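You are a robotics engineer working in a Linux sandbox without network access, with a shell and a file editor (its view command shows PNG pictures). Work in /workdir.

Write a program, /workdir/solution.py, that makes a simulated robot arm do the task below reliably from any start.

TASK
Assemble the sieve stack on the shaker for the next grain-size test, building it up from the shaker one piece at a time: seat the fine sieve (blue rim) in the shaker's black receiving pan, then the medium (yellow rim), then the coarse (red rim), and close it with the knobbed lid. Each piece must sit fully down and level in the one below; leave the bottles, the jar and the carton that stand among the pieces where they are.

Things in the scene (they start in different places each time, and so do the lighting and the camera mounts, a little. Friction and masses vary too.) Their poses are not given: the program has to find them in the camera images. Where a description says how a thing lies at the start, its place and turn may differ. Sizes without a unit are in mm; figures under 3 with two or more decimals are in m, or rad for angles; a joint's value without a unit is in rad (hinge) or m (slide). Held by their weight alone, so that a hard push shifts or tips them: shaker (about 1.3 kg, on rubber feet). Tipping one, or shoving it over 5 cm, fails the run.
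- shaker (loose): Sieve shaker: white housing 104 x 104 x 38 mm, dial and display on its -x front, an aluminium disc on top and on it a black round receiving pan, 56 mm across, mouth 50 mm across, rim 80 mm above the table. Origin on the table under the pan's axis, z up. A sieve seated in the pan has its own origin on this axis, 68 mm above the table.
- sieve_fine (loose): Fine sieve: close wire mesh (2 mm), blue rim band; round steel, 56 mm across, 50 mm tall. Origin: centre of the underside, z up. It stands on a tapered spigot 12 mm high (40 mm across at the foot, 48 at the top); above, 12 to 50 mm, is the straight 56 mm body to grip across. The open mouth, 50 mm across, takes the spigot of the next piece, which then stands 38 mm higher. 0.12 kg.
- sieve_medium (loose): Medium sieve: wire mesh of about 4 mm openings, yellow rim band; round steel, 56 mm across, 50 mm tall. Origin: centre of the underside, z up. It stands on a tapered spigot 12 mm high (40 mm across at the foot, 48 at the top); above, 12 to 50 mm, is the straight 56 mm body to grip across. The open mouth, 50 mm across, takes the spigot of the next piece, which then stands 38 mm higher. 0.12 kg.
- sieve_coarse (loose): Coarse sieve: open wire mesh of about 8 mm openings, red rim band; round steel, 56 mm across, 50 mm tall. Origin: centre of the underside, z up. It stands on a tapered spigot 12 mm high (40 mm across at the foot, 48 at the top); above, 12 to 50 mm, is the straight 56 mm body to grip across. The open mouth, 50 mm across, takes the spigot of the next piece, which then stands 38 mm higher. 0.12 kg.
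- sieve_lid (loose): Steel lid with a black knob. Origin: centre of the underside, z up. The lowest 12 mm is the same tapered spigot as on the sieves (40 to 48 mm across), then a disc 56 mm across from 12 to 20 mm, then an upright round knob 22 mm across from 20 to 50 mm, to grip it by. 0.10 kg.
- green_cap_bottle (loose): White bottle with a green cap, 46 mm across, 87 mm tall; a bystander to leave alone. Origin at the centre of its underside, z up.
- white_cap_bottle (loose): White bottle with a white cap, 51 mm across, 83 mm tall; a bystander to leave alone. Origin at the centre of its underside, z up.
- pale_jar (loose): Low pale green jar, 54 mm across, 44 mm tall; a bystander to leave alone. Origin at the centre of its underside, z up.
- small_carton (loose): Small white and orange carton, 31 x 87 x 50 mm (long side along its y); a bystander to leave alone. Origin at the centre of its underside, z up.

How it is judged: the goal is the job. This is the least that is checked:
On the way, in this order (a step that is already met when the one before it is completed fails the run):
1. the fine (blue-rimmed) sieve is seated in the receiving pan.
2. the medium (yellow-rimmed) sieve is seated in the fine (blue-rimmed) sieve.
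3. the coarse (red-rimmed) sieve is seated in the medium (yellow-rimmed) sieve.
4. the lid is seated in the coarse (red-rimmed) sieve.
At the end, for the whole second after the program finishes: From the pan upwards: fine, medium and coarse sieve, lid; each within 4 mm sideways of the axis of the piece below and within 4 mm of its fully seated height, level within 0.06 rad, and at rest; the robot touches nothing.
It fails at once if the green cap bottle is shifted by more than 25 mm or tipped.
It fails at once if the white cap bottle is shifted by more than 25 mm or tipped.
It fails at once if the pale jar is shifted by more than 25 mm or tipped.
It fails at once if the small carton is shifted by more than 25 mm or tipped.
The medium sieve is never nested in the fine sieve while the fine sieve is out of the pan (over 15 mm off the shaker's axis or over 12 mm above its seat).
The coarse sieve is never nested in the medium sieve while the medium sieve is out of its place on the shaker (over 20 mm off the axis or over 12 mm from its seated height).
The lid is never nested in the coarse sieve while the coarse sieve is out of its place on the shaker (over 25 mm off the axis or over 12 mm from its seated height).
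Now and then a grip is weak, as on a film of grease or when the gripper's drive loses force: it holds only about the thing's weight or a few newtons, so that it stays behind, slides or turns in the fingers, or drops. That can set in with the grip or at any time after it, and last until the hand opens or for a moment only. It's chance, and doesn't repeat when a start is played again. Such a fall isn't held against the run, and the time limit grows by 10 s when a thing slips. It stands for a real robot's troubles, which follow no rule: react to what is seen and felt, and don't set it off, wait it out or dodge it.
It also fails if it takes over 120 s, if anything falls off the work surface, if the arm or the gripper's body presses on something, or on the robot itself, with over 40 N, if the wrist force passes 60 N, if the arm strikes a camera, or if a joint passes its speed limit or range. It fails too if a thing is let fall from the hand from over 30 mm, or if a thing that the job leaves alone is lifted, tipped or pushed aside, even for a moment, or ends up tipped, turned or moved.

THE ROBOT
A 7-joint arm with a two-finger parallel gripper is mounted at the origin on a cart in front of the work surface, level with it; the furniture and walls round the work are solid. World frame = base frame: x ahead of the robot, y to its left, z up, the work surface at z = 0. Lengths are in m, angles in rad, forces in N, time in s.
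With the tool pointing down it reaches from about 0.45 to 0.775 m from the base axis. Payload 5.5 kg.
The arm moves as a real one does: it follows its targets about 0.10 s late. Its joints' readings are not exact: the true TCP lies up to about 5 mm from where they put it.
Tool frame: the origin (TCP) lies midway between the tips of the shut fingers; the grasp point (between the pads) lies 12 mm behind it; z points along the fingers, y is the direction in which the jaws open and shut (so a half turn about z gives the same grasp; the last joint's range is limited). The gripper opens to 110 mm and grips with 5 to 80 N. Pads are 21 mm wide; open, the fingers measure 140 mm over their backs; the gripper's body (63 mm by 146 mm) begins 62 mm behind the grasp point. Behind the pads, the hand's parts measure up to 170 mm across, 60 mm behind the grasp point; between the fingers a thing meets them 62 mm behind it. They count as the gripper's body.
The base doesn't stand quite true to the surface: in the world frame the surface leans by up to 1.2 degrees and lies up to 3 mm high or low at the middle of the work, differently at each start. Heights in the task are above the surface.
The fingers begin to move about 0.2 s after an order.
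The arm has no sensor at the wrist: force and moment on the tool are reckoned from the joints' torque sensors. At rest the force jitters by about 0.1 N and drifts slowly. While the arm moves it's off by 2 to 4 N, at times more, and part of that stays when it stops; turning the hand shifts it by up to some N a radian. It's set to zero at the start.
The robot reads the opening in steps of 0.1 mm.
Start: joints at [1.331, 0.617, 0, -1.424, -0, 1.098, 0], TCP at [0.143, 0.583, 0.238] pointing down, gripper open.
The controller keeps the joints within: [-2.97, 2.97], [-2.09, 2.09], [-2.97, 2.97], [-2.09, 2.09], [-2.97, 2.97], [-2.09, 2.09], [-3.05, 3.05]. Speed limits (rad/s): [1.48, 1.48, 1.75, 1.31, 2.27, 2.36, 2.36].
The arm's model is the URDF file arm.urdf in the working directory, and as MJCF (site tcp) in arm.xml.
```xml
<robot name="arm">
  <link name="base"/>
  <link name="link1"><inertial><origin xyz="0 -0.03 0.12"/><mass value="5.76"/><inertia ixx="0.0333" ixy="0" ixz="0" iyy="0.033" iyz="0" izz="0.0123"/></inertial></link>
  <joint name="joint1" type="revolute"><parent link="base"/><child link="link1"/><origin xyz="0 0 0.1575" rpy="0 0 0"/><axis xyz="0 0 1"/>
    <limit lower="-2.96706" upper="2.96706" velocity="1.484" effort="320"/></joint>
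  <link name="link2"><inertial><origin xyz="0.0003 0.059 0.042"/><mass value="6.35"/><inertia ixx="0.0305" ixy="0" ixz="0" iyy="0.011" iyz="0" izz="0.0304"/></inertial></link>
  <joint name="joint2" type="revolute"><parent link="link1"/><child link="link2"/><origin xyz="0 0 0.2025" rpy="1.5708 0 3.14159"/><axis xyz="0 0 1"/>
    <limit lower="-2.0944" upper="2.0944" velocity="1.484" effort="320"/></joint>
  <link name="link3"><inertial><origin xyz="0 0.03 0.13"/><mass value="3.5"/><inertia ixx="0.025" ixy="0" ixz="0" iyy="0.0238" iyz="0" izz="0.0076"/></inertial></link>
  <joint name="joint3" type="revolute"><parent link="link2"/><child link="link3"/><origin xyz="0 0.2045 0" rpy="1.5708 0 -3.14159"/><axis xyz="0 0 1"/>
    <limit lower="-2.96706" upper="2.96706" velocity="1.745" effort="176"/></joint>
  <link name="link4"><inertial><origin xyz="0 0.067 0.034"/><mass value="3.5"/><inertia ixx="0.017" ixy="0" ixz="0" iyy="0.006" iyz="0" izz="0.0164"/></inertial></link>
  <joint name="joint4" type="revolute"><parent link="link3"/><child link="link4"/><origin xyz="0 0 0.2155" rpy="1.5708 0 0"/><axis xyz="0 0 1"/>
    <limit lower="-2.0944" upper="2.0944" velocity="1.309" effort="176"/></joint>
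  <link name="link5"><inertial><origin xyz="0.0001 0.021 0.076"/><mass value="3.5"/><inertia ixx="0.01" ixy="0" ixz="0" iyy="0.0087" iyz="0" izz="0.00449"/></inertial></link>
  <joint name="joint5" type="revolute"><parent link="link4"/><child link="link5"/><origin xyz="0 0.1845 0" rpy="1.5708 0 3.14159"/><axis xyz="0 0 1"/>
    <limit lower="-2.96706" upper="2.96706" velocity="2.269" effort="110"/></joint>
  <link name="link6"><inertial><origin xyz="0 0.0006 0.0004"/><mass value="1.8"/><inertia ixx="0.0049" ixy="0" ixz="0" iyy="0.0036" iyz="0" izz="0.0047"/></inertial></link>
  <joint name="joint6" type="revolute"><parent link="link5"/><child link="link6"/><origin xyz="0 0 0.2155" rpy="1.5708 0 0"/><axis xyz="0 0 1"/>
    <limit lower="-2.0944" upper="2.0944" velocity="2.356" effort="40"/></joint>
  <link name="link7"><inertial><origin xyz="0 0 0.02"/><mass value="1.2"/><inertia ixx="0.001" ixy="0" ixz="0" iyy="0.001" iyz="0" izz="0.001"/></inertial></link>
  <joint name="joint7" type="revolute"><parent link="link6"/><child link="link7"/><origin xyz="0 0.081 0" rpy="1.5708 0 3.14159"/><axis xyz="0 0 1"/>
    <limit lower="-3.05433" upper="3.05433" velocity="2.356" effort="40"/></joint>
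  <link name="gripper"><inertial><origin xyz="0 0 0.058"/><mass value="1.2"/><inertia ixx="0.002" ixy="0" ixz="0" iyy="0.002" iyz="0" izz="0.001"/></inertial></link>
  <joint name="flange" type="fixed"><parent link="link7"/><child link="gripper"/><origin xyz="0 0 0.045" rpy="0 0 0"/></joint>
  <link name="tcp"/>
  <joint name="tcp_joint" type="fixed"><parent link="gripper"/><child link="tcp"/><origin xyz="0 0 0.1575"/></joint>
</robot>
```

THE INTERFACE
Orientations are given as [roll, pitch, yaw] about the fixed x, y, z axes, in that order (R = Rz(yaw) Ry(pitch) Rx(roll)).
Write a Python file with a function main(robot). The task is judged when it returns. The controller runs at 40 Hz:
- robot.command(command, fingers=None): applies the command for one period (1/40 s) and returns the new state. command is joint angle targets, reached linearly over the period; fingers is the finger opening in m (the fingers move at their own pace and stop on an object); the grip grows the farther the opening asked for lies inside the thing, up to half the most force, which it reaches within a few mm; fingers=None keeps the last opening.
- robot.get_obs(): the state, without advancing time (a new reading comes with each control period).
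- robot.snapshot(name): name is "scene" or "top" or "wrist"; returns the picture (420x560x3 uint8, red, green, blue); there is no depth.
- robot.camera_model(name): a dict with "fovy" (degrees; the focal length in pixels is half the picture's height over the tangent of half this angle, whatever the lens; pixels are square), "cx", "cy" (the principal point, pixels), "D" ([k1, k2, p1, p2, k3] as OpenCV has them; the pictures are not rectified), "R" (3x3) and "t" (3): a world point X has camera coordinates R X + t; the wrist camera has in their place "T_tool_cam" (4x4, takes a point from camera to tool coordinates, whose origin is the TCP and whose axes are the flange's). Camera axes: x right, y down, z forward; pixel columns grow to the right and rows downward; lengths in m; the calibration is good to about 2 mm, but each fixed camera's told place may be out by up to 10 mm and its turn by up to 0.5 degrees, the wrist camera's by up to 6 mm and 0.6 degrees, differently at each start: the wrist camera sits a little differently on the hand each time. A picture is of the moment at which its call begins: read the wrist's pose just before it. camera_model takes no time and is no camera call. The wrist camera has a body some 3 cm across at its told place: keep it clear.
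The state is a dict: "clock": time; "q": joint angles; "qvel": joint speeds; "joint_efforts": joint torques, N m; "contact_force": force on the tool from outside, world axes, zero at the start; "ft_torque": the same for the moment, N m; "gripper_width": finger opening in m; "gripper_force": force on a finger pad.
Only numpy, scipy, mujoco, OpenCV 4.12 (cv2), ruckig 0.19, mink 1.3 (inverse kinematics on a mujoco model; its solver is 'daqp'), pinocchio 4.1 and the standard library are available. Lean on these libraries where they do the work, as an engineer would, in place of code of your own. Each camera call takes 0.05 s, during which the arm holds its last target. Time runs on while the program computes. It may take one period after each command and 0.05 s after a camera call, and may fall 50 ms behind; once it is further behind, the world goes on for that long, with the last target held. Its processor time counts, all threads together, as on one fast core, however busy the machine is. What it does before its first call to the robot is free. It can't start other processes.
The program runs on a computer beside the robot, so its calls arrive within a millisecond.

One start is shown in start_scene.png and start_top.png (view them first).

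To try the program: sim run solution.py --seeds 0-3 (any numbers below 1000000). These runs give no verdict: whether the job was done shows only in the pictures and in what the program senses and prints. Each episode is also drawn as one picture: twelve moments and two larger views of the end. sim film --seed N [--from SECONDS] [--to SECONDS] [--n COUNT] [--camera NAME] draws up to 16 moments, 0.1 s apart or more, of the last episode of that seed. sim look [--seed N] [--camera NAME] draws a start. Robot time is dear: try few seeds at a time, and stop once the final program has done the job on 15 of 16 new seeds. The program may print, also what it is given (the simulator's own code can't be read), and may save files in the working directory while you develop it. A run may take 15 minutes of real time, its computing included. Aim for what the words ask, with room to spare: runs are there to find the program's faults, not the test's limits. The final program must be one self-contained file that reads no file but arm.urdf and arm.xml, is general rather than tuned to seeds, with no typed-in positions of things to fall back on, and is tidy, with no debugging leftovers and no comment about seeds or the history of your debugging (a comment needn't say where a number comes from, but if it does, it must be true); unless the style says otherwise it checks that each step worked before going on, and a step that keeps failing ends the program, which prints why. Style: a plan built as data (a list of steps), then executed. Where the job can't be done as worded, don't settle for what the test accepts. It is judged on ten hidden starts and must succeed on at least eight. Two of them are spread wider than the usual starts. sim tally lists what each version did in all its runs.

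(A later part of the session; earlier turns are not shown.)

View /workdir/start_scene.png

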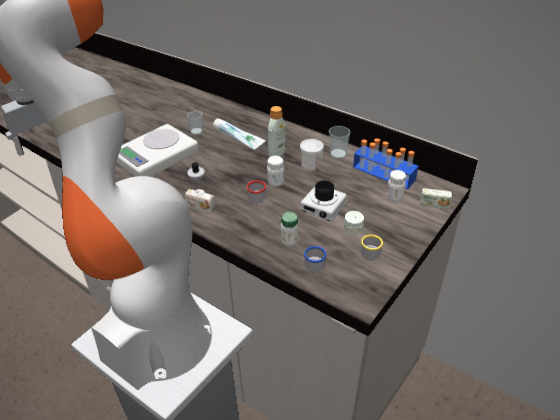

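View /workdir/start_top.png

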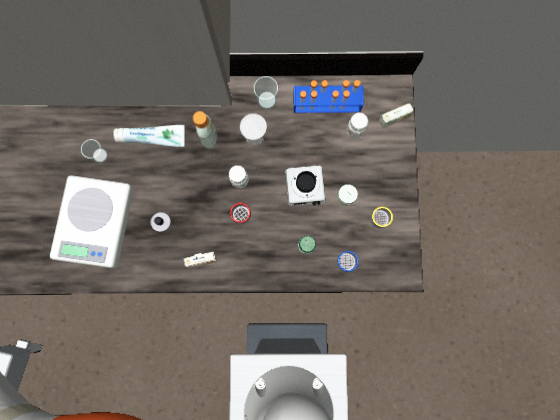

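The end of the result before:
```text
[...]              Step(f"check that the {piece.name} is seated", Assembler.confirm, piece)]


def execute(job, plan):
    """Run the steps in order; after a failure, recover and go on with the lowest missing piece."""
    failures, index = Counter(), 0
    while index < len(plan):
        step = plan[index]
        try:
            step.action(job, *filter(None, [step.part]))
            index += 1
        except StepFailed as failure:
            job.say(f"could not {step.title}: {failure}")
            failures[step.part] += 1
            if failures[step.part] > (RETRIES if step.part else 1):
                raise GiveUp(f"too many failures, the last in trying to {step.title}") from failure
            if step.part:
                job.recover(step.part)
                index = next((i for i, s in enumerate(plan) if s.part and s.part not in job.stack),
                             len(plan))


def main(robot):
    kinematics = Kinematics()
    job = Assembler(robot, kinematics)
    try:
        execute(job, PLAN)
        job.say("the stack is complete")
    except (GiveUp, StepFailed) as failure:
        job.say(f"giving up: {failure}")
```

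```bash
cd /workdir; python3 - <<'E'
from dev.ed import *
import dev.ed as e,re
e.s=''.join(l for l in e.s.splitlines(True) if 'DBG' not in l)
rep("excess = (cv2.min(r, g) - b - 2 * (np.abs(r - 1.15 * g) - 0.15 * r).clip(0)) / 0.21","excess = (cv2.min(r, g) - b - 2 * cv2.max(r - 1.35 * g, 0.85 * g - r).clip(0)) / 0.21")
rep("[(0.017, 0, 0.02), (0.023","[(0.022, 0, 0.02), (0.023")
between("FULL_OPEN = 0.11","UP = np.array",'''FULL_OPEN = 0.11
JAW_ROOM = 0.012          # how much wider than a standing piece the fingers open
FALLEN_JAW_ROOM = 0.016
FIRM_GRIP = 33            # least pad force of a sound grip, N
CEILING = 0.26            # highest TCP: keeps the arm under the wall cabinet
REACH = (0.425, 0.75)     # for free moves with the hand pointing down
WRIST_TURN = 2.85         # either way from the camera facing outward

RADIUS = 0.028            # of the sieves, the lid and the pan
SPIGOT = 0.012
LID_LYING = np.pi / 2 + np.arctan2(0.017, 0.030)    # its tilt when resting on disc and knob
TALLEST_BYSTANDER = 0.09

STANDOFF = 0.135          # from the pan's axis: where a carried piece is raised
SLIP_LIMIT = np.array([0.002, 0.003, 0.07])         # tool x, slide, turn
SEATED_WITHIN = 0.0025
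RETRIES = 4
''')
rep('''            if not any(self.tick() or touched() for _ in range(4)):
                return False
''','''            for _ in range(4):      # the arm follows late
                self.tick()
                if touched():
                    break
            else:
                return False
''')
rep("    oversize: float       # angle by which the outline looks too wide\n","")
rep("np.array([*x[:2], z]), x[2])","np.array([*x[:2], z]))")
rep('["gripper_force"] < 33 or abs(state["gripper_width"] - self.grip_width) > 0.003','["gripper_force"] < FIRM_GRIP\n                or abs(state["gripper_width"] - self.grip_width) > 0.003)')
rep('return state["gripper_force"] < FIRM','return (state["gripper_force"] < FIRM')
rep('''    def close_on(self, grasp, width, speed):''','''    def close_on(self, grasp, width, room, speed):''')
rep("arm.opening = width + JAW_ROOM","arm.opening = width + room")
rep("self.close_on(grasp, part.grip_width, 0.06)","self.close_on(grasp, part.grip_width, JAW_ROOM, 0.06)")
rep("self.close_on(grasp, fallen.width, 0.03)","self.close_on(grasp, fallen.width, FALLEN_JAW_ROOM, 0.03)")
e.s=e.s.replace("fallen.width + JAW_ROOM","fallen.width + FALLEN_JAW_ROOM")
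rep("if room > 0.002:","if room > 0.001:")
rep("heading, room, spare.min()))","heading))")
rep("leaning(heading, -slip[2]))","leaning(heading, -np.clip(slip[2], -0.2, 0.2)))")
rep("(0.008, 0.016, 0.3)","(0.008, 0.016, 0.2)")
rep('''        self.place[part] = sighting.position
        self.stack.append(part)
''','''        self.place[part] = sighting.position
        self.stack.append(part)
        offset = np.linalg.norm(sighting.position - seat)
        self.say(f"the {part.name} is seated, {offset * 1000:.1f} mm off the axis below")
''')
between('''        arm.wait(0.15)
        near_stack''','''    def free_spots''','''        arm.wait(0.15)
        self.last_held = np.array([*arm.pose[:2], 0.0])
        near_stack = (np.linalg.norm(arm.pose[:2] - self.place[PAN][:2]) < STANDOFF - 0.01
                      and arm.pose[2] > PAN.top)
        if not (self.holding() and self.put_down(part)):
            if self.grip_width is not None:
                self.let_go(part)
            self.place.pop(part, None)
            arm.move(at_height(arm.pose, np.clip(arm.pose[2] + 0.03, 0.12, CEILING)))
        if near_stack and not self.inspect_stack(part):
            if part in self.place:      # then it is the piece below that was knocked askew
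                if self.stack == [PAN]:
                    raise GiveUp("the shaker has moved")
                part = self.stack.pop()
                del self.place[part]
            if not self.rescue_leaning(part, self.seat_position() + 0.055 * UP):
                raise GiveUp("the stack is in disorder")

''')
between('''            sighting = self.sight_near(view, top, seats''','''    def search(self''','''            sighting = self.sight_near(view, top, seats[top], SEATED_WITHIN)
            if sighting:
                for knocked_off in self.stack[level + 1:]:
                    del self.place[knocked_off]
                self.stack, self.place[top] = list(seats)[:level + 1], sighting.position
                self.say(f"the {top.name} tops the stack")
                return True
        return False

''')
rep(''' or spot[2] > 0.003''','')
rep('''        moved = np.linalg.norm(arm.pose[:2] - spot[:2]) > 0.005
''','''        moved = np.linalg.norm(arm.pose[:2] - spot[:2]) > 0.005
''')
rep('''    def wrist_matrix(self, view):
        return self.wrist.K @ np.linalg.inv(self.camera_frame(view))[:3]

''','')
rep("self.map.carve(self.wrist_matrix(view), bare)","self.map.carve(self.wrist.K @ np.linalg.inv(self.camera_frame(view))[:3], bare)")
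rep('''        clutter = np.where(stats[labels, cv2.CC_STAT_AREA] * (labels > 0) < 20, 0, clutter.clip(0.05))
''','''        real = (labels > 0) & (stats[labels, cv2.CC_STAT_AREA] >= 20)
        clutter = np.where(real, clutter.clip(0.05), 0)
''')
rep('''    """Straight-line hand moves in the bench frame''','''    """Point-to-point hand moves in the bench frame''')
rep('"""Bring the piece to the shaker low over bare bench, so that a drop does no harm."""','"""Bring the piece to the shaker, keeping low and over bare bench as far as possible."""')
rep('''        route = self.low_route(part)
        for x, y, height in route:''','''        for x, y, height in self.low_route(part):''')
rep('''    def pick(self, part):
''','''    def pick(self, part):
        """Look closely at the piece, grip it and note how it sits in the fingers."""
''')
rep('''    def insert(self, part):
''','''    def insert(self, part):
        """Lower the piece into its seat, allowing for any slip, and let go."""
''')
rep('''    def confirm(self, part):
''','''    def confirm(self, part):
        """See from above that the released piece is centred and level."""
''')
rep('''class Assembler:
''','''class Assembler:
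    """Keeps track of the bench and the stack, and carries out the steps of the plan."""

''')
rep("class View:\n","class View:\n    \"\"\"A wrist picture and the joint readings at that moment.\"\"\"\n")
rep("class Sighting:\n","class Sighting:\n    \"\"\"An upright part's outline in a view, and the origin that it implies.\"\"\"\n")
rep('"""Upper bound on the height of whatever stands on the bench within the arm\'s reach."""','"""Generous heights of whatever stands on the bench within the arm\'s reach."""')
save()
E
awk 'length>100{print FILENAME":"FNR": "$0}' solution.py; cd dev; python3 t9.py; python3 t3.py 2>&1 | tail -7 | cut -c1-200
```

```text
solution.py:420:     """For each thing on bare bench that bears the part's colour: its pixels and the coloured ones."""
solution.py:506:     sights = [(camera[:3, 3], camera[:3, :3] @ (rays.max(0) + rays.min(0))) for camera, rays in looks]
solution.py:518:     fits = [robust_fit(errors, [*centre, *leaning(a, 0.3)], 0.004) for a in np.arange(4) * np.pi / 2]
solution.py:667:             size = cv2.minEnclosingCircle(pixels.astype(np.float32))[1] * distance / self.wrist.K[0, 0]
solution.py:855:         ends = np.vstack([axis + (start - axis) * STANDOFF / distance, self.usable(axis + STANDOFF * ring)])
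solution.py:913:         for turn, height, lean in ((-1.5, 0.04, 0), (0, 0.12, 0.3), (0, 0.12, -0.3), (1.5, 0.04, 0)):
solution.py:950:         load = part.grip_height + 0.012     # clears the stack even if the piece slides to the fingertips
solution.py:955:         heading = self.best_heading(seat + part.grip_height * UP, part.grip_width + JAW_ROOM, self.stack[-1])
solution.py:974:         touched = arm.feel_down(above(0.003), 0.014, 3.0) or arm.feel_down(above(-0.005), 0.005, 2.5)
solution.py:1042:         """Set the held piece back where it stood, or on the nearest bare bench; False if it fell."""
solution.py:1119:             over = position + side[0] * direction(heading) + side[1] * direction(heading + np.pi / 2)
solution.py:1135:         """Grip a fallen piece, swing it nearly upright and let it rock onto its foot on the bench."""
solution.py:1170:                         yield release, spot - fallen.grip * np.sin(left) * direction(fallen.heading + turn)
solution.py:1183:                 if (obstacles.clear(way - pose(0.03 * UP, 0), points)       # with the piece hanging below
46003 id [7, 3, 3, 3, 3] 0.0 | 46003 dark [7, 3, 3, 3, 3] 0.0 | 46003 bright [7, 3, 3, 3, 3] 0.1 | 46003 warm [7, 3, 3, 3, 3] 0.1 | 46003 cool [7, 3, 3, 3, 3] 0.2 | 46003 green [7, 3, 3, 3, 3] 0.1 | 46003 flat [7, 3, 3, 3, 3] 0.1 | 
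2904 id [6, 4, 4, 3, 3] 0.0 | 2904 dark [6, 4, 4, 3, 3] 0.0 | 2904 bright [6, 4, 4, 3, 3] 0.0 | 2904 warm [6, 4, 4, 3, 4] 0.2 | 2904 cool [6, 4, 4, 3, 3] 0.2 | 2904 green [6, 4, 4, 3, 3] 0.1 | 2904 flat [6, 4, 4, 3, 4] 0.3 | 
17245 id [6, 4, 2, 4, 4] 0.0 | 17245 dark [6, 4, 2, 4, 4] 0.1 | 17245 bright [7, 4, 2, 4, 4] 0.2 | 17245 warm [7, 4, 2, 4, 4] 0.2 | 17245 cool [6, 4, 2, 4, 4] 0.1 | 17245 green [6, 4, 2, 4, 4] 0.1 | 17245 flat [7, 4, 2, 4, 4] 0.2 | 
67724 id [8, 4, 4, 4, 3] 0.0 | 67724 dark [8, 4, 4, 4, 3] 0.0 | 67724 bright [8, 4, 4, 4, 3] 0.1 | 67724 warm [8, 4, 4, 4, 3] 0.1 | 67724 cool [8, 4, 4, 4, 3] 0.2 | 67724 green [8, 4, 4, 4, 3] 0.1 | 67724 flat [8, 4, 4, 4, 3] 0.1 | 
75685 id [6, 4, 3, 4, 3] 0.0 | 75685 dark [6, 4, 3, 4, 3] 0.1 | 75685 bright [7, 4, 3, 4, 4] 0.4 | 75685 warm [7, 4, 3, 4, 4] 0.4 | 75685 cool [6, 4, 3, 4, 4] 0.2 | 75685 green [6, 4, 3, 4, 3] 0.0 | 75685 flat [7, 4, 3, 4, 3] 0.4 | 
[ -0.6  -0.8 -11.2] [ -0.9  -1.3 -12.2] [ -0.9  -1.5 -21. ] [ 0.  -2.9  0.1] 47247 [ 0.2  0.5 12.8]
[ -0.7  -0.7 -16. ] [ -0.7  -0.3 -17.1] 17245 [0.2 0.2 4. ]
[ 0.1 -0.6  9.2] [ -0.5  -0.5 -17.5] [ 0.4  0.2 19.9] [-0.  -0.2 -1.5] [ 0.  -2.7  0.2] 8130 [ 0.3  0.4 10. ]
[ -1.   -1.6 -25.1] [-0.2 -0.6  6.2] [-0.3 -0.8 -7. ] [ 0.1 -3.3  0.3] [ 0.1 -3.3  0.5] 99761 [ 0.5  0.4 21.4]
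[-0.4 -1.3  6.6] [ -0.7  -0.8 -14.2] [-0.3 -0.1 -4.5] [ -0.5   0.2 -17.8] [ -0.6  -1.2 -15.1] [ -0.5  -0.9 -21.1] [ 0.1 -3.5  0.3] 2904 [ 0.2  0.6 15.8]
[ -1.   -1.4 -11. ] [-0.6 -1.  -6.8] [ 0.   0.  -5.2] [ 0.1 -2.3  0.3] 14828 [ 0.6  0.8 14.7]
[-0.5 -0.6 -7.6] [ 0.2 -0.1 19. ] [-0.1 -0.  -3.9] [ 0.1 -3.   0.5] [ 0.1 -3.6  0.5] 77924 [ 0.3  0.3 17.8]
```

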